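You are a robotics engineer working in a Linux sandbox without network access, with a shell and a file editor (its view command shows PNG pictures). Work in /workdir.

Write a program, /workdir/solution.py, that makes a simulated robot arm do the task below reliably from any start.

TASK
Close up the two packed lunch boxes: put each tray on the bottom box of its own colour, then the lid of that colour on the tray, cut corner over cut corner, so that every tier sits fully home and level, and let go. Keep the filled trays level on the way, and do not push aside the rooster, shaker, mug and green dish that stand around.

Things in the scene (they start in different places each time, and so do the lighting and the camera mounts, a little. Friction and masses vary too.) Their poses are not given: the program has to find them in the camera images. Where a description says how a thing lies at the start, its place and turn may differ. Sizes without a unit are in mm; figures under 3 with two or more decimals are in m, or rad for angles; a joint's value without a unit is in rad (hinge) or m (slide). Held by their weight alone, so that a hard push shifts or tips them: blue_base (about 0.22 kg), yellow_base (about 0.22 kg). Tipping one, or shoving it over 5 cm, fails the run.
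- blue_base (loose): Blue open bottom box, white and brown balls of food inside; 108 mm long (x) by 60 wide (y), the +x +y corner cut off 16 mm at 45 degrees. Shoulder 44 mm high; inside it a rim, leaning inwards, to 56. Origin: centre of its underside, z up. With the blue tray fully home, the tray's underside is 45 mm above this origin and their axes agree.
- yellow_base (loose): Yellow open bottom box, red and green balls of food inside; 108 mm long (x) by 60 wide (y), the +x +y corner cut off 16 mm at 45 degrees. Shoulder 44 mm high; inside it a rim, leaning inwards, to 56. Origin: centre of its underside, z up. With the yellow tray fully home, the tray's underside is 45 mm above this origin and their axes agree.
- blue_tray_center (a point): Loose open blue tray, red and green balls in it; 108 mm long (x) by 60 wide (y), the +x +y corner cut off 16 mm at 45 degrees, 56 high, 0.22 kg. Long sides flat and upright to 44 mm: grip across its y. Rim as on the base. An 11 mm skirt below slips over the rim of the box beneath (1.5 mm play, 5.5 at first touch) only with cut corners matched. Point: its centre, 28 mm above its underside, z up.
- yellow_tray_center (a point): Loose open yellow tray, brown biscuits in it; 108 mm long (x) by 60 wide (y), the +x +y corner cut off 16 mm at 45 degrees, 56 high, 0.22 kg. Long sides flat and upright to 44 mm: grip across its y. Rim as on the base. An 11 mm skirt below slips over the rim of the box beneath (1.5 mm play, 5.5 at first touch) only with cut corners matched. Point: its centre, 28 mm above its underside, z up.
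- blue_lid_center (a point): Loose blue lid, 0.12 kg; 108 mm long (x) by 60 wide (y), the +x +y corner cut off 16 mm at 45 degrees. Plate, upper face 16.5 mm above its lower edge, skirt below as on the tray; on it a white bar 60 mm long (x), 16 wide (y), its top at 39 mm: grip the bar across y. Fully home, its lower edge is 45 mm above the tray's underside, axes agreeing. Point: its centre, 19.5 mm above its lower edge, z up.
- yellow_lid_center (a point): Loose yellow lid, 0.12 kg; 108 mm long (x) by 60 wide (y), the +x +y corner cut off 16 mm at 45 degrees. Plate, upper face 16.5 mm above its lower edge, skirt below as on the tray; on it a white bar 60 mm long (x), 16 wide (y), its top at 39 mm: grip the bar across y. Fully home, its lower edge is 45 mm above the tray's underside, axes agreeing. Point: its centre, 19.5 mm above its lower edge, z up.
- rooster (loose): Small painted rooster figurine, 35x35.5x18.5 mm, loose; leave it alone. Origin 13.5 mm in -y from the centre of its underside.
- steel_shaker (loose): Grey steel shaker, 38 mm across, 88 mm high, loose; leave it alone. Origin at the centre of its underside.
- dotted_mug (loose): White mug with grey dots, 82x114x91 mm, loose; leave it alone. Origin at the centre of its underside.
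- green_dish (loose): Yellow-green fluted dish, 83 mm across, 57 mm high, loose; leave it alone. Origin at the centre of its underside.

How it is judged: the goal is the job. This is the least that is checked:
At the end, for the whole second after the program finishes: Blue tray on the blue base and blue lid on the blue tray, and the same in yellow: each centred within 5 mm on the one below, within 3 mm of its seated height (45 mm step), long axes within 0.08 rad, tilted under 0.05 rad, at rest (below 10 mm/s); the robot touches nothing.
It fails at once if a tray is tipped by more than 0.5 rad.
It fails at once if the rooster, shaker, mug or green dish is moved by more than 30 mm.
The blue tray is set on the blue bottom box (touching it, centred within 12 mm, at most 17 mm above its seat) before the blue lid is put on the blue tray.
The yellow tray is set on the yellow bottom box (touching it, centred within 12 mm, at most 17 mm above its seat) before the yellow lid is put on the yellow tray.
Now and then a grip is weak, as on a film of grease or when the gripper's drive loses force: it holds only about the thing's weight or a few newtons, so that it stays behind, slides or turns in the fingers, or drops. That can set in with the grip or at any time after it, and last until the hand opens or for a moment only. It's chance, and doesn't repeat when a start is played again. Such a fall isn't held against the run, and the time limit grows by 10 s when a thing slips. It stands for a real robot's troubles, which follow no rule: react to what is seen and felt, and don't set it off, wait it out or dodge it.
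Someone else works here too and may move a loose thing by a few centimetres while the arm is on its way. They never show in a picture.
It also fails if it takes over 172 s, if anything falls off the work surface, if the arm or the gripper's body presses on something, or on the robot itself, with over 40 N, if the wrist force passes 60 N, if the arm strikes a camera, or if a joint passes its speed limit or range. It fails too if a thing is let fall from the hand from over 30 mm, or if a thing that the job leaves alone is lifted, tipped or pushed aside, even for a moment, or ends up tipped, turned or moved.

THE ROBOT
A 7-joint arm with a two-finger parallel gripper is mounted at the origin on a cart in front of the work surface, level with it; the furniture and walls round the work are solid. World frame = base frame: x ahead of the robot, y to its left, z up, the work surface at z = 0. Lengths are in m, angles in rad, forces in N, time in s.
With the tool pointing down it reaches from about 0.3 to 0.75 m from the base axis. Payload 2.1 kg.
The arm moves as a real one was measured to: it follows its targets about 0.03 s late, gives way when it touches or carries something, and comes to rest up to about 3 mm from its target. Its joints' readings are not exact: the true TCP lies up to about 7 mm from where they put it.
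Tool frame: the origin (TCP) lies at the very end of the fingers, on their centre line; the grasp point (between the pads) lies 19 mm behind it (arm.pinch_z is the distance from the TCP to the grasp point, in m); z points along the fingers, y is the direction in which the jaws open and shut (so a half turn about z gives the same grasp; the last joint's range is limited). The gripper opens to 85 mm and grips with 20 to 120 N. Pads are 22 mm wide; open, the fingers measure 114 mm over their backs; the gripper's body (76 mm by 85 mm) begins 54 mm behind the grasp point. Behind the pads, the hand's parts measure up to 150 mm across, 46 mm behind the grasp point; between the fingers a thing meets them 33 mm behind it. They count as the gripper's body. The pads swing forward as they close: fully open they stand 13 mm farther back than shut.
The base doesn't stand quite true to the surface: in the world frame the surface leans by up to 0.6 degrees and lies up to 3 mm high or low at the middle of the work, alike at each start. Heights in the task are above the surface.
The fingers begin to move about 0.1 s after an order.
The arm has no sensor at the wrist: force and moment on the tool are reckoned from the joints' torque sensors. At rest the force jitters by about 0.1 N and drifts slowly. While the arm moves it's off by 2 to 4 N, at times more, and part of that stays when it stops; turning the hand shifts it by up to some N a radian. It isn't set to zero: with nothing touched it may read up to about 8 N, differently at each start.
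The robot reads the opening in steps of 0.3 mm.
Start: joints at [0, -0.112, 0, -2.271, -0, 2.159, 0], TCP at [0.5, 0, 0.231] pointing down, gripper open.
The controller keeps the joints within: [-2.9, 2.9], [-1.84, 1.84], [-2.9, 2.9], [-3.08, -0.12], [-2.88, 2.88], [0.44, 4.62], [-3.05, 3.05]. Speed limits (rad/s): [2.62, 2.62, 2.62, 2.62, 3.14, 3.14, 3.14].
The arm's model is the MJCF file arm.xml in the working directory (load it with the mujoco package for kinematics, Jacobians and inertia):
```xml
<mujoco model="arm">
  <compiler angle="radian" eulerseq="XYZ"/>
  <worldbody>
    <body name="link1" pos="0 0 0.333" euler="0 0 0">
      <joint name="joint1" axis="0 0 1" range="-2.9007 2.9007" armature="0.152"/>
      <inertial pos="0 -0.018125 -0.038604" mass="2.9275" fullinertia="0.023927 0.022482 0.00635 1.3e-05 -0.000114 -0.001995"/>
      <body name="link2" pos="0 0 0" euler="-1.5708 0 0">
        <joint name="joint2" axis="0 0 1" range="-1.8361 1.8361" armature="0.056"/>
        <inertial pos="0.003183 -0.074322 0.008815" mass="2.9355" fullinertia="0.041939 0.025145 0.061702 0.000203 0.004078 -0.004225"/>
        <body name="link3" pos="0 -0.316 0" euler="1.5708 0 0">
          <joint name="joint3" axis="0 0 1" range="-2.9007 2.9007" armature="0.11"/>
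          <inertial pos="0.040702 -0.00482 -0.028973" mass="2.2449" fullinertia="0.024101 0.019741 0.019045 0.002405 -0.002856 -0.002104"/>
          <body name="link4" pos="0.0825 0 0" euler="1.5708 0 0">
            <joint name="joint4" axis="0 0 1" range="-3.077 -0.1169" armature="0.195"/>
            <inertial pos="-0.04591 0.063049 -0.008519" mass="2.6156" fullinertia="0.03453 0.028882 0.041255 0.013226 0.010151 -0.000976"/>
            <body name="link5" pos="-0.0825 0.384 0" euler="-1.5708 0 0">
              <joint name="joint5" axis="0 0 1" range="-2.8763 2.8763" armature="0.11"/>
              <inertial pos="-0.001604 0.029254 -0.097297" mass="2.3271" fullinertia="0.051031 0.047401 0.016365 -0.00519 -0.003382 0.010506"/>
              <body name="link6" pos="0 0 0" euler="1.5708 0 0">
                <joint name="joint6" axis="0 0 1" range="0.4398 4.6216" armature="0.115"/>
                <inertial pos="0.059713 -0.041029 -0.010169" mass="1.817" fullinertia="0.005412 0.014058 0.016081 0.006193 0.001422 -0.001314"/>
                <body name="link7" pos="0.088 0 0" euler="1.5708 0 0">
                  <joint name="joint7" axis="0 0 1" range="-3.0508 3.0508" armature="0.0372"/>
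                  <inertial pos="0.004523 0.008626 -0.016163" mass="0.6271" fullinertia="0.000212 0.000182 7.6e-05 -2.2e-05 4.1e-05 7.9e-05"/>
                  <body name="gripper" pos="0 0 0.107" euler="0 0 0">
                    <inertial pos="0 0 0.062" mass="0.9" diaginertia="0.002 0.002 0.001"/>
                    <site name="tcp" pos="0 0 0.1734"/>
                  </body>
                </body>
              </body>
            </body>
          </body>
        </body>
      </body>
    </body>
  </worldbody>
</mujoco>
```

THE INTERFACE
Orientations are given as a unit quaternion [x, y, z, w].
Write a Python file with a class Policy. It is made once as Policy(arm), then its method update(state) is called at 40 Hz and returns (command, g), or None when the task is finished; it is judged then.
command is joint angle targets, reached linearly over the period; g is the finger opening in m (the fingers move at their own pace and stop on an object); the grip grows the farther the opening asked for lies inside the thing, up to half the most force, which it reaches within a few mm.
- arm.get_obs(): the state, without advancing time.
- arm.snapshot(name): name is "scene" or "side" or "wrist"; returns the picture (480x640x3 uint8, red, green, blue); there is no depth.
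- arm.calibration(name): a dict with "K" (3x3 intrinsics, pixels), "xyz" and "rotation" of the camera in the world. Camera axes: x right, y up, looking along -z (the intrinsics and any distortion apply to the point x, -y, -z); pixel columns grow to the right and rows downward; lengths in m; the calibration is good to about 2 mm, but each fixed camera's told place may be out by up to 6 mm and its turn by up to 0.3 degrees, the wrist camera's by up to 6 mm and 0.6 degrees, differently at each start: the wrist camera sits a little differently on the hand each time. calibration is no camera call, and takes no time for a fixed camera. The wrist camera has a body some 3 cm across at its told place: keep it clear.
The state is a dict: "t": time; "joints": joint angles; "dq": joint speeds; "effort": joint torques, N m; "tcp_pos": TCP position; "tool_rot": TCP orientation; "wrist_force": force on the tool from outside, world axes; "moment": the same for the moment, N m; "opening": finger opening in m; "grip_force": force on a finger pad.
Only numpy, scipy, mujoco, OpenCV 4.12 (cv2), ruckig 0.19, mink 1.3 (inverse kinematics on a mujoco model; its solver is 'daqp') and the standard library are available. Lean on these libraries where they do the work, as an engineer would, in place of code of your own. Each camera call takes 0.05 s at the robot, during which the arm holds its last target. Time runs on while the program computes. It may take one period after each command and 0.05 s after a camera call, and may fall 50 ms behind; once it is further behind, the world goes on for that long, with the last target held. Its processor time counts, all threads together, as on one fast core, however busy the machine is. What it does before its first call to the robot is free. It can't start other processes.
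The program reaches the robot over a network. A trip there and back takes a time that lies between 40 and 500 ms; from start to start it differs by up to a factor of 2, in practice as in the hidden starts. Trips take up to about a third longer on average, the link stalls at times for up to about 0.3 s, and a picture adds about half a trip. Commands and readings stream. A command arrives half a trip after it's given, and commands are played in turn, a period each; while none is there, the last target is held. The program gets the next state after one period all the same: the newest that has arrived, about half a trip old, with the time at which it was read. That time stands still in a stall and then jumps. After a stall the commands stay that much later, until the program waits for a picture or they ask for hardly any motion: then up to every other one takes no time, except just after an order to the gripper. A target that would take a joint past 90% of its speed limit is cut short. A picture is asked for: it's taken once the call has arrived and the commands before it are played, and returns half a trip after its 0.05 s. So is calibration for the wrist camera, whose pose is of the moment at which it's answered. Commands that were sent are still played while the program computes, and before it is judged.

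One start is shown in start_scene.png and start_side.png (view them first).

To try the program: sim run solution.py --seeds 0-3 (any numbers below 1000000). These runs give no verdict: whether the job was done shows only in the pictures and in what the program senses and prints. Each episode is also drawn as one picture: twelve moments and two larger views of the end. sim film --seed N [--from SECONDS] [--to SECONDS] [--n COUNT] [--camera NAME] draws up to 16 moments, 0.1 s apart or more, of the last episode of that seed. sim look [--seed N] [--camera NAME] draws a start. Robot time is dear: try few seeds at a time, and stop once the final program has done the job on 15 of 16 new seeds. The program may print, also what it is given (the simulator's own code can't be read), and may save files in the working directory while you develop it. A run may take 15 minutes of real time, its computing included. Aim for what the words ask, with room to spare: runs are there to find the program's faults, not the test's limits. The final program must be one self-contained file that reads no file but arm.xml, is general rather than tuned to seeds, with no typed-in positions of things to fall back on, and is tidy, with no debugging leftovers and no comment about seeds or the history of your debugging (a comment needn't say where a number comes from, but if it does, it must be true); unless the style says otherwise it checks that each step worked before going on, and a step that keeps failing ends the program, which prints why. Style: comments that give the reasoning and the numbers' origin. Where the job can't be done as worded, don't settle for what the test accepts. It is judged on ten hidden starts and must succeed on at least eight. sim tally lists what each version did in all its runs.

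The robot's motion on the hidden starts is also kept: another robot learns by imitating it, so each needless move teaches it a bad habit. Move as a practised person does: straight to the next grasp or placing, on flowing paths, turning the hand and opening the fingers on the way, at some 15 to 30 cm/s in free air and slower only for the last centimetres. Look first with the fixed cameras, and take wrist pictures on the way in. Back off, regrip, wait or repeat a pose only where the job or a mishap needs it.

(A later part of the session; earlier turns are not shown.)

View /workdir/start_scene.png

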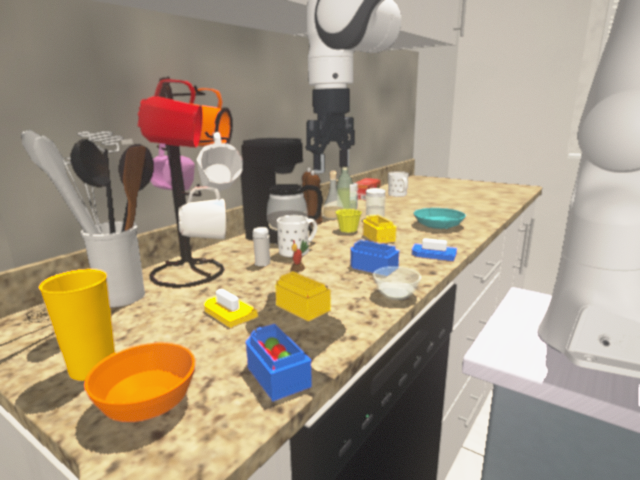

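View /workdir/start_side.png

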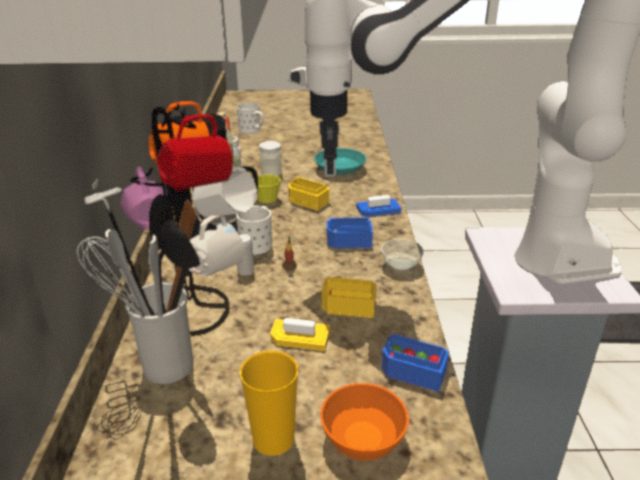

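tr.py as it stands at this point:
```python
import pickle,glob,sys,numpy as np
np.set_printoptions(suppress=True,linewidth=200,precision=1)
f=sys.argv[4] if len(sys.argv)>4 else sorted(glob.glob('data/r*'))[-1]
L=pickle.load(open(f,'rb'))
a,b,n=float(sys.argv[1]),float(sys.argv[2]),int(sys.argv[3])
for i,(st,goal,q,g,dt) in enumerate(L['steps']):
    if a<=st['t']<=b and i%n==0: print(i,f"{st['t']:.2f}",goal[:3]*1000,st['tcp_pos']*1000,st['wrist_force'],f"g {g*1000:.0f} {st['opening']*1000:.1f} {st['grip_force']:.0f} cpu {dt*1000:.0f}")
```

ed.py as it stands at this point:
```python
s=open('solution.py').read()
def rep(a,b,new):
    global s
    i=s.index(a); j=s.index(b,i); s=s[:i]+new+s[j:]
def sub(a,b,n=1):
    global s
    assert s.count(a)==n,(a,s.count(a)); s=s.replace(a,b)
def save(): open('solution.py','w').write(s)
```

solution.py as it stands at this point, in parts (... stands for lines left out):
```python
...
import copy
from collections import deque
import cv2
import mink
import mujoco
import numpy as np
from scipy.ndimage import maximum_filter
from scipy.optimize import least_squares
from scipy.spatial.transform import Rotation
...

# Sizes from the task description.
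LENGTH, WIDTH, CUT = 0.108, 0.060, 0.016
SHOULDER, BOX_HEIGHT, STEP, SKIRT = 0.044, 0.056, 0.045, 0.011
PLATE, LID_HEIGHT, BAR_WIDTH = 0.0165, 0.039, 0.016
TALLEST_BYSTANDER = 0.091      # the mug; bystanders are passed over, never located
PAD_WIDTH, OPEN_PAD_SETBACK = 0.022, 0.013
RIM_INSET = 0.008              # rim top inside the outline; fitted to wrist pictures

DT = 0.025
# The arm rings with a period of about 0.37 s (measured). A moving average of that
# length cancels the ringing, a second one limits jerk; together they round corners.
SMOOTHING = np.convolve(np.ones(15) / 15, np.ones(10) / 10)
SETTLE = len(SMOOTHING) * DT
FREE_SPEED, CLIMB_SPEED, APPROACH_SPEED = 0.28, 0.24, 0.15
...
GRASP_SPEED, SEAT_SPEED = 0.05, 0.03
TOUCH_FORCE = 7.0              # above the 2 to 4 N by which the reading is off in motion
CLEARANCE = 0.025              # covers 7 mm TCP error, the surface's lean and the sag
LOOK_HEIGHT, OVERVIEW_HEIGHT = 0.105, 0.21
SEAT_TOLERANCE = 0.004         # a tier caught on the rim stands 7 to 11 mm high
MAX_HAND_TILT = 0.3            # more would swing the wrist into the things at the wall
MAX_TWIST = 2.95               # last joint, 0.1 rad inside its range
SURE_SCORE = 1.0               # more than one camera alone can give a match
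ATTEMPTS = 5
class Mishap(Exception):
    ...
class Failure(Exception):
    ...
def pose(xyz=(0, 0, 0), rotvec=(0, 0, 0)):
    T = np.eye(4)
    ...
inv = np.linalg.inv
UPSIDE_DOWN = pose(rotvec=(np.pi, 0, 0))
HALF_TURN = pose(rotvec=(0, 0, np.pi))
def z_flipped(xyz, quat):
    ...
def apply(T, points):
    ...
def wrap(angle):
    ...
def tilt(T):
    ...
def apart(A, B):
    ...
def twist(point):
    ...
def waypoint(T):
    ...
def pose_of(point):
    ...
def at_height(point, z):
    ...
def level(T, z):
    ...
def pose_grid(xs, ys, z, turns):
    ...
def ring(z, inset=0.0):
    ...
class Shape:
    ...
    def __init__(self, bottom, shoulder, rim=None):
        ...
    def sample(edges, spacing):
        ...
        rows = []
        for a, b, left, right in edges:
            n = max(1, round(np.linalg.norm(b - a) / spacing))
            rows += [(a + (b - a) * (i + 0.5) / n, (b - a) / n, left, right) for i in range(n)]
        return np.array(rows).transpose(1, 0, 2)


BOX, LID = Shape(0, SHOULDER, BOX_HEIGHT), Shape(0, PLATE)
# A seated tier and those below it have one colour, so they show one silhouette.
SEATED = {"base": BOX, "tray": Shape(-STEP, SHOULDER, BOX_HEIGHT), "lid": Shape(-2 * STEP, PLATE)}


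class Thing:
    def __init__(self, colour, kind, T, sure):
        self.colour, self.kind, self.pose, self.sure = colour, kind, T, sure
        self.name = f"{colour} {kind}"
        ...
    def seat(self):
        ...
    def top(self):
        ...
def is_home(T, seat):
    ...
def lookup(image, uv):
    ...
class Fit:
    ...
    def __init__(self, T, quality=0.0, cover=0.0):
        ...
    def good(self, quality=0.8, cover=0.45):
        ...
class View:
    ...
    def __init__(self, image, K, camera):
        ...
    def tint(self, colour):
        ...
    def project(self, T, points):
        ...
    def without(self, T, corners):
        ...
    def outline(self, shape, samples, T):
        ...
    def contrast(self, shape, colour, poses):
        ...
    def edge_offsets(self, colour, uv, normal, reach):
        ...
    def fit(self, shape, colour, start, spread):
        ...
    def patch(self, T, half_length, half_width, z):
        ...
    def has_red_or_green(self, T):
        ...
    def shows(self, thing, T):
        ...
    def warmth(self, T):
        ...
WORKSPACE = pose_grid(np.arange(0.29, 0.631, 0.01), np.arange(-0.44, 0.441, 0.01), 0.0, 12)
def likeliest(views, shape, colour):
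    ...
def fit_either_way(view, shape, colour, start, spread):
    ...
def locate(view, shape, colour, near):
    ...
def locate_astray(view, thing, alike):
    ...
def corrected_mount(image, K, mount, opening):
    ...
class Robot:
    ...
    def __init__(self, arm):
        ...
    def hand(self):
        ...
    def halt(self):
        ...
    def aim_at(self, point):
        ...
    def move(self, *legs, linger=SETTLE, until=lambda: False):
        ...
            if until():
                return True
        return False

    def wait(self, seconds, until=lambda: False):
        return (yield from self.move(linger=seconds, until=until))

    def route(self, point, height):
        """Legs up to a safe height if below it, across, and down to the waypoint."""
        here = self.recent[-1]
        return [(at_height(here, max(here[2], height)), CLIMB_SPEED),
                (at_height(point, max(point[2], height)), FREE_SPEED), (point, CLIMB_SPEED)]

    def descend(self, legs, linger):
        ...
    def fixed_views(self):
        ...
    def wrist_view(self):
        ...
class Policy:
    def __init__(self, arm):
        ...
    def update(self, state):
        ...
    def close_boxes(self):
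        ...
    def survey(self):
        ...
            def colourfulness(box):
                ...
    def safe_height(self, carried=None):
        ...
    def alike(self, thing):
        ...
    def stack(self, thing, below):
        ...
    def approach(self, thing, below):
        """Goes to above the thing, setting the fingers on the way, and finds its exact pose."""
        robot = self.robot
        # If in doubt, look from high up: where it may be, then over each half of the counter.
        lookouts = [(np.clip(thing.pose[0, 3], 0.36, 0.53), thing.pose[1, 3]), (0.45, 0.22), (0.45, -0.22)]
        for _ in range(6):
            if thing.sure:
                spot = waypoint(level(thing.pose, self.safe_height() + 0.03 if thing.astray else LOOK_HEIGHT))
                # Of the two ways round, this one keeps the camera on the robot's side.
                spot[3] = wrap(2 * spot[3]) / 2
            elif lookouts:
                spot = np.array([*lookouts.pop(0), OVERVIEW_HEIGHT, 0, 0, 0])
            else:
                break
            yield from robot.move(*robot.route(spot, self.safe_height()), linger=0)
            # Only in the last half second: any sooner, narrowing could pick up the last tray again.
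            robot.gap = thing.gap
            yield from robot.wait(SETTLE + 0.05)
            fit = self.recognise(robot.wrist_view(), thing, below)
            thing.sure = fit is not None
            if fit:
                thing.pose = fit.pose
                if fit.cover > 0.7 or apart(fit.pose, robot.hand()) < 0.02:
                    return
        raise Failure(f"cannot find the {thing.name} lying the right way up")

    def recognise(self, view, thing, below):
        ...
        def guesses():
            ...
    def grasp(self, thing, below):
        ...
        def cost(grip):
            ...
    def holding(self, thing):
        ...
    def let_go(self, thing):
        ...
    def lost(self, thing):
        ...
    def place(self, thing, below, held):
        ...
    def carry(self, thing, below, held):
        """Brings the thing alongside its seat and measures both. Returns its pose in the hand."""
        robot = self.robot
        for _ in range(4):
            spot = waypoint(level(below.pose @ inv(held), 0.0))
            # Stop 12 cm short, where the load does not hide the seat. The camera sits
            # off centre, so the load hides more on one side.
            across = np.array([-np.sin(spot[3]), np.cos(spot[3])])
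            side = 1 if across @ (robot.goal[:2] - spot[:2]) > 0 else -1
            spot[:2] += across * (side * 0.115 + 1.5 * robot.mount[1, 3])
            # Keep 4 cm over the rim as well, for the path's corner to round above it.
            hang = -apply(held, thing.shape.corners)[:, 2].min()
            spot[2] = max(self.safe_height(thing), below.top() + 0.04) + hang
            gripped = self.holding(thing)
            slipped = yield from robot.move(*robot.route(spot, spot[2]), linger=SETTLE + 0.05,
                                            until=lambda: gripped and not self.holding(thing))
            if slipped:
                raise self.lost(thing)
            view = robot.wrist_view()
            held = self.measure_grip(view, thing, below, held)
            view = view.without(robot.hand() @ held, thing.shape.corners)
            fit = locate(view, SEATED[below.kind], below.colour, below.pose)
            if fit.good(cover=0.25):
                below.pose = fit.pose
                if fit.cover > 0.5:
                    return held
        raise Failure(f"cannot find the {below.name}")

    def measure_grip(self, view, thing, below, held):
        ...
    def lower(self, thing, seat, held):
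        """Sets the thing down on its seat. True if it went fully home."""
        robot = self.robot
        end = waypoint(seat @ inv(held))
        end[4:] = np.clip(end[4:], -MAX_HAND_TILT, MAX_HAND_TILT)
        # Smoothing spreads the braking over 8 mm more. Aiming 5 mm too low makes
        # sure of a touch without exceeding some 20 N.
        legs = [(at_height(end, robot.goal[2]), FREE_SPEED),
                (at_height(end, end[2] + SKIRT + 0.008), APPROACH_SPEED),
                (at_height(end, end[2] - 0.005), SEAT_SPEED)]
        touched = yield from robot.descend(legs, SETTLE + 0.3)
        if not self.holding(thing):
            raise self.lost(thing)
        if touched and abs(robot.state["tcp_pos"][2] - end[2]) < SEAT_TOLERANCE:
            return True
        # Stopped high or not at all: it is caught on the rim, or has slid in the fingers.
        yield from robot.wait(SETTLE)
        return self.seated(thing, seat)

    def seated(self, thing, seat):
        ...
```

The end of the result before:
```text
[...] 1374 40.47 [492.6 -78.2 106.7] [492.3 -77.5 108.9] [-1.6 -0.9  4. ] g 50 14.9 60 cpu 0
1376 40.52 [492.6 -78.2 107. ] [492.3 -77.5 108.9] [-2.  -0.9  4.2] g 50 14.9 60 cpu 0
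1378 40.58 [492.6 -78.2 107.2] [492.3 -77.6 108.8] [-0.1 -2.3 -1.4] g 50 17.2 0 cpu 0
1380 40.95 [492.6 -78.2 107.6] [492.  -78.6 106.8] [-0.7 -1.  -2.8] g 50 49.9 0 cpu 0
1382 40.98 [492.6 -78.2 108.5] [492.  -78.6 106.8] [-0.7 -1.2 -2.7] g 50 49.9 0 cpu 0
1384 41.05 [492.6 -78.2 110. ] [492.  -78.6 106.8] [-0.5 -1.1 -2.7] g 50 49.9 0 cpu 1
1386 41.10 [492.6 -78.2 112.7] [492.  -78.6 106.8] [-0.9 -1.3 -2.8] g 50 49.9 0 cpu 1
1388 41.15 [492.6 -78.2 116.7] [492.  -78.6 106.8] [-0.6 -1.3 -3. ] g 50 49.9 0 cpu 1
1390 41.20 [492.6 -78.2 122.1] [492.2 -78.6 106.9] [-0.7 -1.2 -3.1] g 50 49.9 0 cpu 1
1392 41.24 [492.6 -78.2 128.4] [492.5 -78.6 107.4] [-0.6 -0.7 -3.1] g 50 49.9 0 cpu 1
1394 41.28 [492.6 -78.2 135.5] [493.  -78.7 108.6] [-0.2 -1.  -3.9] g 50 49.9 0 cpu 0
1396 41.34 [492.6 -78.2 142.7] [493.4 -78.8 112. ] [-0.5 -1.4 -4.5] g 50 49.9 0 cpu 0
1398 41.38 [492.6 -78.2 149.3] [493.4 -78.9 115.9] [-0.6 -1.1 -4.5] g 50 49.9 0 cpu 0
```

```bash
cd /workdir; python tr.py 37.0 38.8 1 data/r1799216659990375358.pkl; python tr.py 37.2 38.5 2 data/r1799216660046253533.pkl
```

```text
1255 37.00 [ 385.7 -278.4  171.5] [ 370.  -302.   127.4] [ 0.1 -1.  -3.2] g 0 14.9 59 cpu 0
1256 37.03 [ 388.7 -274.2  173.1] [ 370.2 -301.8  134.9] [-0.4 -1.4 -2.9] g 0 14.9 59 cpu 0
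1257 37.06 [ 392.  -269.8  174.4] [ 370.5 -301.4  140.3] [-0.8 -0.8 -3.2] g 0 14.9 59 cpu 0
1258 37.08 [ 395.4 -265.   175.4] [ 371.  -300.7  145.5] [-0.2 -0.7 -3.5] g 0 14.9 59 cpu 1
1259 37.10 [ 399.  -260.1  176.1] [ 371.5 -300.   148.8] [-0.6 -1.  -3. ] g 0 14.9 59 cpu 0
1260 37.12 [ 402.8 -254.9  176.6] [ 372.  -299.2  152. ] [-0.3 -0.2 -2.6] g 0 14.9 59 cpu 1
1261 37.14 [ 406.7 -249.5  176.9] [ 373.1 -297.6  156.4] [-0.6 -1.1 -2.8] g 0 14.9 59 cpu 1
1262 37.16 [ 410.6 -244.   177.1] [ 374.  -296.2  159.1] [-0.4 -2.1 -3.1] g 0 14.9 59 cpu 0
1263 37.18 [ 414.7 -238.4  177.2] [ 375.6 -293.8  162.8] [ 0.  -2.7 -2.6] g 0 14.9 59 cpu 0
1264 37.23 [ 418.7 -232.8  177.2] [ 379.1 -288.8  167.9] [-0.8 -1.5 -3. ] g 0 14.9 59 cpu 0
1265 37.26 [ 422.7 -227.3  177.2] [ 382.5 -283.8  171.1] [ 0.3  0.  -2.4] g 0 14.9 59 cpu 0
1266 37.28 [ 426.6 -221.9  177.2] [ 385.4 -279.7  172.8] [-0.9 -0.7 -1.6] g 0 14.9 59 cpu 0
1267 37.30 [ 430.4 -216.7  177.2] [ 387.5 -276.7  173.8] [-1.3 -1.8 -1.9] g 0 14.9 59 cpu 1
1268 37.33 [ 434.  -211.6  177.2] [ 390.8 -271.9  174.9] [-0.7 -1.5 -2.2] g 0 14.9 59 cpu 1
1269 37.35 [ 437.5 -206.9  177.2] [ 394.4 -266.9  175.5] [-1.2 -1.1 -2. ] g 0 14.9 59 cpu 0
1270 37.38 [ 440.8 -202.3  177.2] [ 399.4 -259.8  176.1] [-0.3 -1.1 -3.5] g 0 14.9 59 cpu 0
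1271 37.41 [ 443.8 -198.1  177.2] [ 403.2 -254.1  176.3] [-1.  -0.4 -3. ] g 0 14.9 59 cpu 0
1272 37.43 [ 446.6 -194.3  177.2] [ 407.1 -248.4  176.4] [-1.4 -0.5 -3.5] g 0 14.9 59 cpu 0
1273 37.46 [ 449.1 -190.8  177.2] [ 411.1 -242.5  176.5] [-0.5 -0.9 -3.1] g 0 14.9 59 cpu 1
1274 37.48 [ 451.4 -187.7  177.2] [ 415.  -236.5  176.5] [ 0.  -1.7 -3.2] g 0 14.9 59 cpu 0
1275 37.51 [ 453.3 -185.   177.2] [ 419.  -230.6  176.5] [-0.6 -1.4 -3. ] g 0 14.9 59 cpu 0
1276 37.53 [ 455.  -182.7  177.2] [ 423.1 -224.7  176.4] [-1.4 -0.7 -2.5] g 0 14.9 59 cpu 0
1277 37.56 [ 456.4 -180.7  177.2] [ 427.  -219.   176.4] [-1.  -0.2 -2.3] g 0 14.9 59 cpu 1
1278 37.58 [ 457.6 -179.1  177.2] [ 429.7 -215.4  176.3] [ 0.7 -0.8 -1.9] g 0 14.9 59 cpu 0
1279 37.59 [ 458.5 -177.9  177.2] [ 432.2 -211.8  176.3] [ 0.6 -2.1 -2.2] g 0 14.9 59 cpu 0
1280 37.59 [ 459.2 -176.9  177.2] [ 432.2 -211.8  176.3] [ 0.6 -2.1 -2.2] g 0 14.9 59 cpu 0
1281 37.59 [ 459.7 -176.2  177.2] [ 432.2 -211.8  176.3] [ 0.6 -2.1 -2.2] g 0 14.9 59 cpu 0
1282 37.59 [ 460.1 -175.7  177.2] [ 432.2 -211.8  176.3] [ 0.6 -2.1 -2.2] g 0 14.9 59 cpu 0
1283 37.59 [ 460.3 -175.3  177.2] [ 432.2 -211.8  176.3] [ 0.6 -2.1 -2.2] g 0 14.9 59 cpu 0
1284 37.59 [ 460.5 -175.1  177.2] [ 432.2 -211.8  176.3] [ 0.6 -2.1 -2.2] g 0 14.9 59 cpu 1
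1285 37.59 [ 460.5 -175.1  177.2] [ 432.2 -211.8  176.3] [ 0.6 -2.1 -2.2] g 0 14.9 59 cpu 0
1286 37.59 [ 460.5 -175.   177.2] [ 432.2 -211.8  176.3] [ 0.6 -2.1 -2.2] g 0 14.9 59 cpu 0
1287 37.81 [ 460.5 -175.   177.2] [ 455.4 -180.7  175.7] [ 2.1  1.3 -3.2] g 0 14.9 59 cpu 0
1288 37.83 [ 460.5 -175.   177.2] [ 455.8 -180.1  175.6] [ 2.1  0.9 -3. ] g 0 14.9 59 cpu 0
1289 37.85 [ 460.5 -175.   177.2] [ 455.7 -180.2  175.6] [ 1.9  0.2 -2.8] g 0 14.9 59 cpu 0
1290 37.88 [ 460.6 -175.   177.2] [ 455.3 -180.9  175.6] [ 0.6 -0.2 -2.9] g 0 14.9 59 cpu 90
1291 38.41 [ 460.6 -174.9  177.2] [ 459.9 -175.4  175.9] [-0.4 -1.5 -3.5] g 0 14.9 59 cpu 0
1292 38.42 [ 460.7 -174.6  177.2] [ 459.9 -175.4  175.9] [-0.1 -1.5 -3.4] g 0 14.9 59 cpu 0
1293 38.45 [ 460.8 -174.1  177.2] [ 459.9 -175.3  175.9] [-0.3 -1.5 -3.5] g 0 14.9 59 cpu 0
1294 38.48 [ 461.1 -173.5  177.2] [ 459.9 -175.3  175.9] [-0.2 -1.4 -3.7] g 0 14.9 59 cpu 0
1295 38.51 [ 461.4 -172.5  177.2] [ 459.9 -175.3  175.9] [-0.1 -1.6 -3.7] g 0 14.9 59 cpu 2
1296 38.52 [ 461.8 -171.3  177.2] [ 459.9 -175.3  175.9] [-0.2 -1.6 -3.6] g 0 14.9 59 cpu 0
1297 38.53 [ 462.3 -169.7  177.2] [ 459.9 -175.3  175.9] [-0.2 -1.7 -3.6] g 0 14.9 59 cpu 1
1298 38.56 [ 463.  -167.7  177.2] [ 459.9 -175.3  175.9] [-0.3 -1.2 -3.5] g 0 14.9 59 cpu 0
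1299 38.61 [ 463.8 -165.3  177.2] [ 459.9 -175.2  175.9] [-0.3 -1.6 -3.5] g 0 14.9 59 cpu 0
1300 38.63 [ 464.7 -162.4  177.2] [ 460.  -175.1  175.9] [-0.3 -1.6 -3.5] g 0 14.9 59 cpu 1
1301 38.65 [ 465.8 -159.1  177.2] [ 460.  -175.   175.9] [-0.4 -1.6 -3.6] g 0 14.9 59 cpu 0
1302 38.67 [ 467.1 -155.3  177.2] [ 460.1 -174.8  175.9] [-0.4 -1.8 -3.5] g 0 14.9 59 cpu 0
1303 38.71 [ 468.5 -151.1  177.2] [ 460.3 -174.2  175.9] [-0.4 -2.3 -3.3] g 0 14.9 59 cpu 0
1304 38.73 [ 470.  -146.5  177.2] [ 460.6 -173.5  175.9] [-0.8 -2.  -3.2] g 0 14.9 59 cpu 0
1305 38.75 [ 471.6 -141.5  177.1] [ 460.8 -172.9  175.9] [-0.6 -2.1 -3.3] g 0 14.9 59 cpu 0
1306 38.77 [ 473.4 -136.3  177. ] [ 461.3 -171.7  175.9] [-0.5 -2.  -3.3] g 0 14.9 59 cpu 2
1307 38.80 [ 475.1 -130.9  176.8] [ 461.9 -170.1  175.9] [-0.4 -1.8 -3.5] g 0 14.9 59 cpu 0
1258 37.22 [506.8 203.3 175.2] [534.9 288.1 174.8] [ 1.1 -2.1 -0.6] g 0 14.6 60 cpu 0
1260 37.27 [504.1 194.5 175.2] [534.3 290.5 173.9] [ 1.8  3.6 -0. ] g 0 14.6 60 cpu 0
1262 37.33 [501.9 187.5 175.2] [531.3 286.6 172.1] [ 1.8  6.3 -1.2] g 0 14.6 60 cpu 0
1264 37.38 [500.3 182.2 175.2] [527.7 274.2 171. ] [ 0.8  5.6 -2.3] g 0 14.6 60 cpu 0
1266 37.42 [499.2 178.7 175.2] [524.3 255.9 171.3] [ 1.5  1.4 -2.4] g 0 14.6 60 cpu 1
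1268 37.48 [498.6 176.6 175.2] [520.8 236.  172.9] [ 2.2 -1.5 -1.5] g 0 14.6 60 cpu 0
1270 37.52 [498.3 175.5 175.2] [517.5 221.3 174.5] [ 2.7 -2.6 -0.9] g 0 14.6 60 cpu 1
1272 37.57 [498.1 175.1 175.2] [512.9 207.8 175.8] [ 0.8 -2.3 -0.5] g 0 14.6 60 cpu 0
1274 37.62 [498.1 175.1 175.2] [508.2 198.8 176. ] [ 0.4 -2.4 -1.3] g 0 14.6 60 cpu 0
1276 37.67 [498.1 175.1 175.2] [503.6 191.7 175. ] [ 0.2 -0.9 -1.6] g 0 14.6 60 cpu 1
1278 38.17 [498.1 174.9 175.2] [497.6 175.2 173.8] [-0.  -0.2 -1.6] g 0 14.6 60 cpu 0
1280 38.22 [497.9 174.2 175.2] [497.6 175.1 173.8] [ 0.1 -0.2 -1.3] g 0 14.6 60 cpu 0
1282 38.27 [497.5 172.6 175.2] [497.6 175.1 173.8] [-0.1 -0.4 -1.5] g 0 14.6 60 cpu 0
1284 38.29 [496.7 169.7 175.2] [497.6 175.1 173.8] [-0.1 -0.2 -1.1] g 0 14.6 60 cpu 0
1286 38.33 [495.6 165.2 175.2] [497.6 175.1 173.8] [ 0.  -0.3 -1.5] g 0 14.6 60 cpu 0
1288 38.41 [494.  158.8 175.2] [497.6 175.1 173.8] [-0.1  0.2 -1.2] g 0 14.6 60 cpu 1
1290 38.47 [491.9 150.7 175.2] [497.6 174.7 173.6] [ 0.1 -0.  -1. ] g 0 14.6 60 cpu 0
```

```bash
cd /workdir; python - <<'E'
from ed import *
sub("RIM_INSET = 0.008 ","LID_EDGE = 0.0148              # height of the lid's outer edge; makes pictures agree with touch\nRIM_INSET = 0.008 ")
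sub("Shape(0, PLATE)","Shape(0, LID_EDGE)")
sub("Shape(-2 * STEP, PLATE)","Shape(-2 * STEP, LID_EDGE)")
sub("    def route(self",'''    def come_to_rest(self):
        """Waits until the readings show rest: a stall of the link sets the arm ringing,
        which would put a picture out by up to 4 mm (measured)."""
        moving_at = self.state["t"]

        def still():
            nonlocal moving_at
            off = np.linalg.norm(self.state["tcp_pos"] - self.recent[-1][:3])
            if off > 0.005 or np.abs(self.state["dq"]).max() > 0.025:
                moving_at = self.state["t"]
            return self.state["t"] - moving_at > 0.07

        yield from self.wait(SETTLE)
        yield from self.wait(1.0, until=still)

    def route(self''')
sub("            yield from robot.wait(SETTLE + 0.05)\n","            yield from robot.come_to_rest()\n")
sub("""linger=SETTLE + 0.05,
                                            until=lambda: gripped and not self.holding(thing))
            if slipped:
                raise self.lost(thing)
""","""linger=0,
                                            until=lambda: not self.holding(thing))
            if not slipped:
                yield from robot.come_to_rest()
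            if not self.holding(thing):
                raise self.lost(thing)
""")
sub("            gripped = self.holding(thing)\n","")
sub("Aiming 5 mm too low","Aiming 6 mm too low"); sub("end[2] - 0.005)","end[2] - 0.006)")
sub("""        yield from robot.wait(SETTLE)
        return self.seated""","""        yield from robot.come_to_rest()
        return self.seated""")
save()
E
cat solution.py wrap.py > dev.py; sim run dev.py --seeds 4-9 | cut -c1-200
```

```text
seed 4: ran (45.29 s, 1.09 s of it while the program computed)
  peaks (forces smoothed over 0.04 s; joint_speed as a share of its limit): {'wrist_N': 11.61, 'joint_speed': 0.43}
  printed:
    data/r1799216906335983710.pkl
    [0.9]     corrected_mount [-0.0011  0.0007  0.0029]
    [4.4]     locate blue [ 535.6 -268.9    1.8  -10.8   -0.8   -0.2] q 1.00 0.99 moved 4
    [9.5]     measure_grip [  0.7  -0.2 -12.3   0.3  -1.4  -0.2] was [  0.7   0.  -12.3   0.2  -0.8  -0.1] q 1.00 0.46
    [9.5]     locate blue [467.5 139.8  -0.8 -28.2  -0.4   0.3] q 0.97 0.87 moved 1
    [11.3]     descend True meas-end [-0.6 -1.1  5.9] [-3.7  0.3 10.4]
    [12.0]     seated True [ 0.9 -0.   0.9 -0.3 -0.1  0.5] q 1.00 0.61
    [14.5]     locate yellow [570.3 402.    1.7  17.1  -0.3  -0.1] q 0.99 0.99 moved 2
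    [19.8]     measure_grip [  0.3  -0.3 -12.1   0.1  -0.9  -0.4] was [  0.6   0.  -11.7   0.   -0.5  -0.3] q 1.00 0.46
    [19.8]     locate yellow [446.4 -89.8   0.3 -22.8  -0.4  -0. ] q 0.94 0.94 moved 0
    [21.9]     descend True meas-end [-1.1 -0.4  4.4] [-5.1  0.6 14.1]
    [22.6]     seated True [ 0.2 -0.6 -0.9 -0.2  0.2 -0.5] q 1.00 0.60
    [25.2]     locate blue [ 398.2 -360.7    0.8   50.6   -0.1   -0.1] q 1.00 1.00 moved 2
    [30.2]     measure_grip [  0.2  -0.3 -21.5   0.3  -0.6   0. ] was [  0.6   0.  -21.5  -0.1  -0.3   0.1] q 1.00 0.62
    [30.2]     locate blue [467.3 139.3  44.1 -27.9  -0.    1.4] q 1.00 0.95 moved 0
    [32.0]     descend True meas-end [-0.4 -1.1  5.6] [-3.5 -1.3 10.7]
    [32.8]     seated True [ 0.7 -1.4 -0.3 -0.6  0.8  2.6] q 0.98 0.52
    [35.3]     locate yellow [374.7 321.4  -1.9   5.6  -0.   -0. ] q 0.96 0.95 moved 5
    [40.2]     measure_grip [  0.6   0.  -20.1   1.   -2.5  -0. ] was [  0.9   0.  -21.2   0.3  -0.2  -0. ] q 0.94 0.58
    [40.2]     locate yellow [447.1 -90.5  43.9 -23.5  -0.5  -0.7] q 0.97 0.97 moved 1
    [42.2]     descend True meas-end [-0.6  0.4  6.6] [-1.9 -0.2  7.5]
    [42.9]     seated True [-0.1  1.2 -0.7 -0.1  0.2 -1. ] q 0.94 0.51
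    [43.8] Both lunch boxes are closed.
seed 5: ran (41.83 s, 1.59 s of it while the program computed)
  peaks (forces smoothed over 0.04 s; joint_speed as a share of its limit): {'wrist_N': 12.13, 'joint_speed': 0.27}
  printed:
    data/r1799216906287997865.pkl
    [0.8]     corrected_mount [ 0.0024 -0.0008  0.0005]
    [4.4]     locate blue [ 495.1 -239.3    0.9   -5.1   -0.4    0.1] q 1.00 1.00 moved 1
    [8.2]     measure_grip [  1.   -0.  -18.8  -0.3  -1.3   0.2] was [  0.7   0.  -12.4   0.2  -0.5   0.2] q 1.00 0.47
    [8.2]     locate blue [508.5 -60.4  -0.3 -14.9  -0.3   0.1] q 1.00 0.86 moved 1
    [10.0]     descend True meas-end [-0.9 -0.3  6.1] [-1.5  0.4  8.1]
    [10.8]     seated True [-0.6 -0.3  0.9 -0.2  0.4  0.2] q 1.00 0.71
    [13.6]     locate yellow [356.5 325.9  -3.2  24.5  -1.1  -0. ] q 0.99 0.99 moved 7
    [18.1]     measure_grip [  0.3  -0.2 -11.8  -0.2  -1.1  -0. ] was [  0.6   0.  -12.8   0.   -1.1  -0.1] q 1.00 0.45
    [18.1]     locate yellow [448.9  81.4  -2.2 -32.3  -0.6   0.9] q 0.95 0.95 moved 0
    [20.2]     descend True meas-end [-0.9 -1.   6.1] [-2.   0.4  9.3]
    [20.7]     seated True [ 0.5 -0.2  1.1  0.1 -0.6  1.1] q 0.99 0.61
    [23.0]     locate yellow [504.7 340.   -0.    4.8  -0.3   0. ] q 0.99 0.99 moved 5
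    [27.0]     measure_grip [  1.4  -0.4 -20.6  -0.6  -1.7  -0.1] was [  1.    0.  -21.    0.3  -0.6  -0.1] q 0.92 0.56
    [27.0]     locate yellow [447.4  81.5  43.8 -32.5  -0.9   1.5] q 0.97 0.97 moved 1
    [28.8]     descend True meas-end [-0.4 -0.9  5.1] [-5.3 -1.8 13.5]
    [29.3]     seated True [ 0.5 -1.9 -0.7  1.  -0.7  1.8] q 0.95 0.47
    [32.2]     locate blue [ 356.1 -335.2    0.    -5.5    0.    -0.1] q 1.00 1.00 moved 6
    [36.5]     measure_grip [  0.5  -0.2 -21.9  -0.1  -0.4   0. ] was [  0.1   0.  -21.8  -0.    0.1   0. ] q 1.00 0.61
    [36.5]     locate blue [508.5 -60.5  44.5 -14.7   0.1   0.9] q 1.00 0.98 moved 0
    [38.6]     descend True meas-end [-0.7 -0.3  5.5] [-5.1 -0.9 10.3]
    [39.5]     seated True [ 0.1 -1.4  0.2 -0.3  0.5  2.3] q 0.95 0.51
    [40.4] Both lunch boxes are closed.
seed 6: ran (58.73 s, 1.54 s of it while the program computed)
  peaks (forces smoothed over 0.04 s; joint_speed as a share of its limit): {'wrist_N': 11.97, 'joint_speed': 0.43}
  printed:
    data/r1799216906352840369.pkl
    [0.9]     corrected_mount [-0.0024 -0.001  -0.006 ]
    [5.0]     locate blue [339.1 276.   -1.4 -58.6  -0.3   0.2] q 1.00 1.00 moved 4
    [9.8]     measure_grip [  0.6   0.1 -13.    0.2  -1.    0.2] was [  0.4   0.  -12.2   0.   -0.4   0.2] q 1.00 0.47
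    [9.8]     locate blue [480.3 102.    0.2  -8.9  -0.6  -0.8] q 1.00 1.00 moved 1
    [11.9]     descend True meas-end [-0.9 -0.   5.3] [-3.2  0.7 10.1]
    [12.9]     seated True [-0.   0.1 -0.8  0.1  0.3 -0.3] q 1.00 0.67
    [16.5]     locate yellow [ 464.4 -369.6    1.6   21.2   -0.3   -0.3] q 1.00 1.00 moved 11
    [19.6] yellow tray: slipped out of the fingers
    [21.4]     locate yellow [ 546.4 -125.6   46.1  -98.2    0.     0. ] q 0.00 0.00 moved 49
    [21.4]     locate yellow [ 466.3 -369.3   -0.1   21.6   -0.6   -0. ] q 0.99 0.98 moved 3
    [24.8] yellow tray: slipped out of the fingers
    [26.4]     locate yellow [ 546.4 -125.6   46.1  -98.2    0.     0. ] q 0.00 0.00 moved 49
    [26.4]     locate yellow [ 467.5 -369.2   -0.1   22.    -0.6    0. ] q 1.00 0.99 moved 3
    [31.5]     measure_grip [ -0.7   0.  -10.6   0.3  -1.   -0.1] was [  0.8   0.  -12.4   0.2  -0.6   0.2] q 0.95 0.45
    [31.5]     locate yellow [537.9 -78.3   0.7 -11.3  -0.3  -0.3] q 1.00 0.90 moved 1
    [33.6]     descend True meas-end [-0.2  0.2  6. ] [-1.  -0.9  8.3]
    [34.5]     seated True [-0.6  0.4  0.3 -0.2  0.9  0.5] q 0.94 0.62
    [37.1]     locate yellow [ 343.8 -279.6   -1.1   31.4   -0.2   -0.1] q 0.99 0.99 moved 10
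    [41.9]     measure_grip [ -0.7  -0.2 -20.7  -0.   -1.5   0.1] was [  0.5   0.  -21.5   0.1  -0.3   0.1] q 1.00 0.70
    [41.9]     locate yellow [538.3 -78.5  45.1 -10.4   0.2  -0.2] q 0.94 0.94 moved 1
    [43.8]     descend True meas-end [0.2 0.  6.4] [-0.9  1.7  7.6]
    [44.9]     seated True [ 0.2  0.3  1.3 -0.   0.2  0.1] q 0.83 0.58
    [47.9]     locate blue [554.  378.1   1.6 -32.2  -0.   -0. ] q 1.00 1.00 moved 18
    [53.4]     measure_grip [ -0.3  -0.  -20.6   0.4  -1.7  -0. ] was [  0.2   0.  -21.3  -0.   -0.    0. ] q 1.00 0.70
    [53.4]     locate blue [480.4 102.4  44.9  -9.6  -0.   -1.3] q 1.00 1.00 moved 0
    [55.5]     descend True meas-end [0.1 0.2 5.4] [-0.7 -2.7  8.1]
    [56.3]     seated True [ 1.2  2.1 -1.4  0.4  1.3 -2. ] q 0.83 0.56
    [57.2] Both lunch boxes are closed.
seed 7: ran (41.63 s, 1.05 s of it while the program computed)
  peaks (forces smoothed over 0.04 s; joint_speed as a share of its limit): {'wrist_N': 11.56, 'joint_speed': 0.47}
  printed:
    data/r1799216906888618591.pkl
    [0.7]     corrected_mount [-0.0025  0.0022 -0.0025]
    [4.0]     locate blue [ 395.6 -304.3    0.7   -7.1   -0.4   -0.2] q 1.00 0.99 moved 7
    [8.3]     measure_grip [ -0.   -0.4 -12.5   0.4  -1.6  -0.1] was [ -0.1   0.  -13.    0.2  -0.3   0. ] q 1.00 0.46
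    [8.3]     locate blue [ 494.9 -127.6    1.1  -18.    -0.5    0.1] q 1.00 0.90 moved 2
    [10.1]     descend True meas-end [-0.8 -0.3  5.8] [-2.3  1.5 10. ]
    [10.7]     seated True [ 0.6 -0.3  0.1 -0.3 -0.4  0.5] q 1.00 0.61
    [13.0]     locate yellow [ 552.6 -329.5    3.   -28.6   -0.2    0. ] q 0.99 0.99 moved 3
    [18.0]     measure_grip [  0.6  -0.3 -12.    0.1  -1.7   0.1] was [  1.    0.  -11.9  -0.   -0.3   0.2] q 1.00 0.46
    [18.0]     locate yellow [507.3 134.6   1.   24.   -0.3  -0.2] q 1.00 0.90 moved 1
    [19.9]     descend True meas-end [-0.8 -0.7  5.6] [-2.9 -0.8  8.4]
    [20.5]     seated True [ 0.2 -0.3 -0.2 -0.4 -0.1  0.5] q 0.99 0.61
    [22.5]     locate blue [379.8 230.6  -0.1  40.5  -0.3  -0.1] q 1.00 1.00 moved 1
    [26.8]     measure_grip [  0.6  -0.3 -21.9   0.5  -1.8  -0. ] was [  0.7   0.  -21.4  -0.1  -0.3  -0. ] q 1.00 0.68
    [26.8]     locate blue [ 496.1 -127.4   45.4  -19.    -0.8    0.1] q 1.00 1.00 moved 1
    [28.8]     descend True meas-end [-0.1 -0.6  5.8] [-2.6  1.6  8.6]
    [29.5]     seated True [-0.3 -0.7 -0.2 -0.4  0.5  0.6] q 0.97 0.54
    [32.4]     locate yellow [484.5 308.3   0.2 -70.1  -0.    0.1] q 0.99 0.91 moved 5
    [36.7]     measure_grip [ -0.5  -0.2 -20.3   0.8  -1.9   0.1] was [  0.4   0.  -21.2   0.3  -0.1   0.1] q 1.00 0.67
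    [36.7]     locate yellow [508.5 135.3  44.9  22.8  -0.6  -0.1] q 0.99 0.99 moved 2
    [38.7]     descend True meas-end [ 0.1 -0.5  6.1] [-2.3 -0.5  7.8]
    [39.3]     seated True [-1.  -0.7 -0.3  0.2  0.5  0.9] q 0.94 0.53
    [40.2] Both lunch boxes are closed.
seed 8: ran (47.78 s, 1.77 s of it while the program computed)
  peaks (forces smoothed over 0.04 s; joint_speed as a share of its limit): {'wrist_N': 11.86, 'joint_speed': 0.54}; upsets: ['blue_tray was moved 16 mm at 3.5 s']
  printed:
    data/r1799216985617451127.pkl
    [0.7]     corrected_mount [-0.0034  0.0026 -0.0031]
    [4.5]     locate blue [373.5 249.1  -1.5 -45.   -0.4   0. ] q 1.00 1.00 moved 19
    [8.8]     measure_grip [  0.4   0.  -12.9   0.3  -0.5  -0.1] was [  0.4   0.  -12.9   0.3  -0.5  -0.1] q 0.67 0.31
    [8.8]     locate blue [530.6 155.4  -0.3  19.2  -0.2  -0.8] q 1.00 1.00 moved 2
    [10.7]     descend True meas-end [-1.2 -0.4  6.3] [-2.5 -1.5  7.3]
    [11.5]     seated True [ 0.  -0.6  0.3  0.1 -1.8 -0.3] q 1.00 0.62
    [14.6]     locate yellow [ 364.4 -272.3   -0.9   55.1   -0.1   -0. ] q 1.00 1.00 moved 18
    [18.9]     measure_grip [ -0.1  -0.4 -12.8  -0.2  -0.8   0. ] was [  0.5   0.  -12.3  -0.1  -0.2   0.1] q 0.85 0.38
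    [18.9]     locate yellow [ 495.4 -146.6    0.6   -8.7   -0.2    0.2] q 0.99 0.88 moved 2
    [21.1]     descend True meas-end [-0.9  0.1  5.1] [-8.1  1.4 17. ]
    [22.1]     seated True [-0.5 -0.3 -1.1 -0.3  0.9 -0.6] q 1.00 0.64
    [24.3]     locate yellow [ 473.8 -368.8    0.   -79.6   -0.3    0.2] q 0.99 0.99 moved 22
    [29.5]     measure_grip [  0.8   0.  -20.   -0.1  -1.2   0.2] was [ -0.1   0.  -21.6  -0.1  -0.2   0.2] q 0.94 0.62
    [29.5]     locate yellow [ 496.2 -146.2   45.3   -8.5   -0.3   -0.1] q 0.92 0.92 moved 1
    [31.3]     descend True meas-end [-0.4  0.1  4.9] [-3.   0.9  7.1]
    [31.9]     seated True [ 0.1 -0.6 -2.4 -1.1  1.7  0.1] q 0.88 0.51
    [34.8]     locate blue [502.8 297.4   0.8 -45.2  -0.3   0.1] q 1.00 0.98 moved 10
    [37.2] blue lid: slipped out of the fingers
    [38.3]     locate blue [529.4 155.7  89.1  19.9  -1.   -0.1] q 0.79 0.35 moved 1
    [38.3]     locate blue [504.1 298.9   0.5 -46.   -0.    0. ] q 1.00 0.99 moved 1
    [43.0]     measure_grip [ -0.1  -0.1 -20.7  -0.2  -1.4  -0.1] was [ -0.3   0.  -21.    0.   -0.1  -0.1] q 1.00 0.68
    [43.0]     locate blue [529.4 156.   44.1  19.9  -2.   -1.2] q 1.00 1.00 moved 1
    [44.9]     descend True meas-end [-0.6 -0.2  6.2] [-4.7 -0.5 12.1]
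    [45.5]     seated True [ 0.1  1.4  0.4 -0.2 -0.9 -1.6] q 0.99 0.55
    [46.3] Both lunch boxes are closed.
seed 9: ran (49.41 s, 1.31 s of it while the program computed)
  peaks (forces smoothed over 0.04 s; joint_speed as a share of its limit): {'wrist_N': 11.96, 'joint_speed': 0.51}; upsets: ['blue_tray was moved 22 mm at 3.8 s']
  printed:
    data/r1799216986425684278.pkl
    [0.8]     corrected_mount [-0.0022 -0.0018 -0.0028]
    [4.5]     locate yellow [511.  298.7   0.9 -47.5   0.3   0.2] q 1.00 1.00 moved 2
    [8.9]     measure_grip [  1.1  -0.1 -12.    0.2  -0.5   0.3] was [  0.1   0.  -13.    0.3   0.2   0.1] q 1.00 0.47
    [8.9]     locate yellow [560.8 107.    1.7  29.1  -0.2  -0.1] q 0.97 0.97 moved 1
    [10.9]     descend True meas-end [-1.  -0.4  5.6] [-2.9 -0.3 11.8]
    [11.6]     seated True [ 0.6 -0.5  0.9 -0.  -1.5 -0.9] q 0.99 0.64
    [14.2]     locate blue [348.  323.6  -1.  -67.6   0.3   0.2] q 0.97 0.97 moved 14
    [17.2] blue tray: slipped out of the fingers
    [18.5]     locate blue [ 464.  -126.    45.  -157.1    0.     0. ] q 0.00 0.00 moved 79
    [18.5]     locate blue [348.5 325.   -1.  -67.9   0.2   0.2] q 0.97 0.96 moved 1
    [24.0]     measure_grip [  0.5  -0.1 -12.8   0.2  -0.1   0.2] was [ -0.9   0.  -13.2   0.1   0.1   0. ] q 1.00 0.47
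    [24.0]     locate blue [514.3 -74.    1.1  19.5  -0.4  -0.4] q 0.95 0.94 moved 7
    [26.0]     descend True meas-end [-0.8 -0.   5.5] [-6.   0.4 16.4]
    [26.9]     seated True [-0.2 -0.3 -0.1 -0.1 -1.  -1.3] q 1.00 0.68
    [29.4]     locate yellow [ 369.3 -296.3   -1.    55.2    0.3   -0.2] q 0.96 0.88 moved 19
    [34.4]     measure_grip [ -0.6  -0.3 -19.5   0.2  -0.    0. ] was [  0.2   0.  -21.3   0.1   0.1   0.1] q 0.90 0.72
    [34.4]     locate yellow [560.  106.9  45.8  29.2  -0.7  -1.1] q 0.98 0.98 moved 1
    [36.3]     descend True meas-end [-0.6 -0.5  6.2] [-0.9  1.   7.7]
    [37.1]     seated True [ 0.7  1.   0.8 -0.1 -0.3 -2.2] q 0.91 0.63
    [40.2]     locate blue [ 552.3 -337.2    3.4  -46.6   -0.1   -0. ] q 0.98 0.98 moved 8
    [44.5]     measure_grip [  1.5  -0.1 -21.    0.1  -1.    0.3] was [  0.8   0.  -20.9   0.2  -0.2   0.2] q 0.94 0.70
    [44.5]     locate blue [513.  -74.3  45.7  19.2  -1.7  -1.8] q 0.99 0.99 moved 1
    [46.3]     descend True meas-end [-0.6  0.1  5.6] [-2.2  1.2  9.9]
    [47.1]     seated True [ 0.5  1.8 -0.4  0.4 -0.6 -2.1] q 0.93 0.58
    [47.9] Both lunch boxes are closed.
seed 4 drawn, picture: /workdir/pics/film_30_4.png
seed 5 drawn, picture: /workdir/pics/film_30_5.png
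seed 6 drawn, picture: /workdir/pics/film_30_6.png
seed 7 drawn, picture: /workdir/pics/film_30_7.png
seed 8 drawn, picture: /workdir/pics/film_30_8.png
seed 9 drawn, picture: /workdir/pics/film_30_9.png
6 run
```

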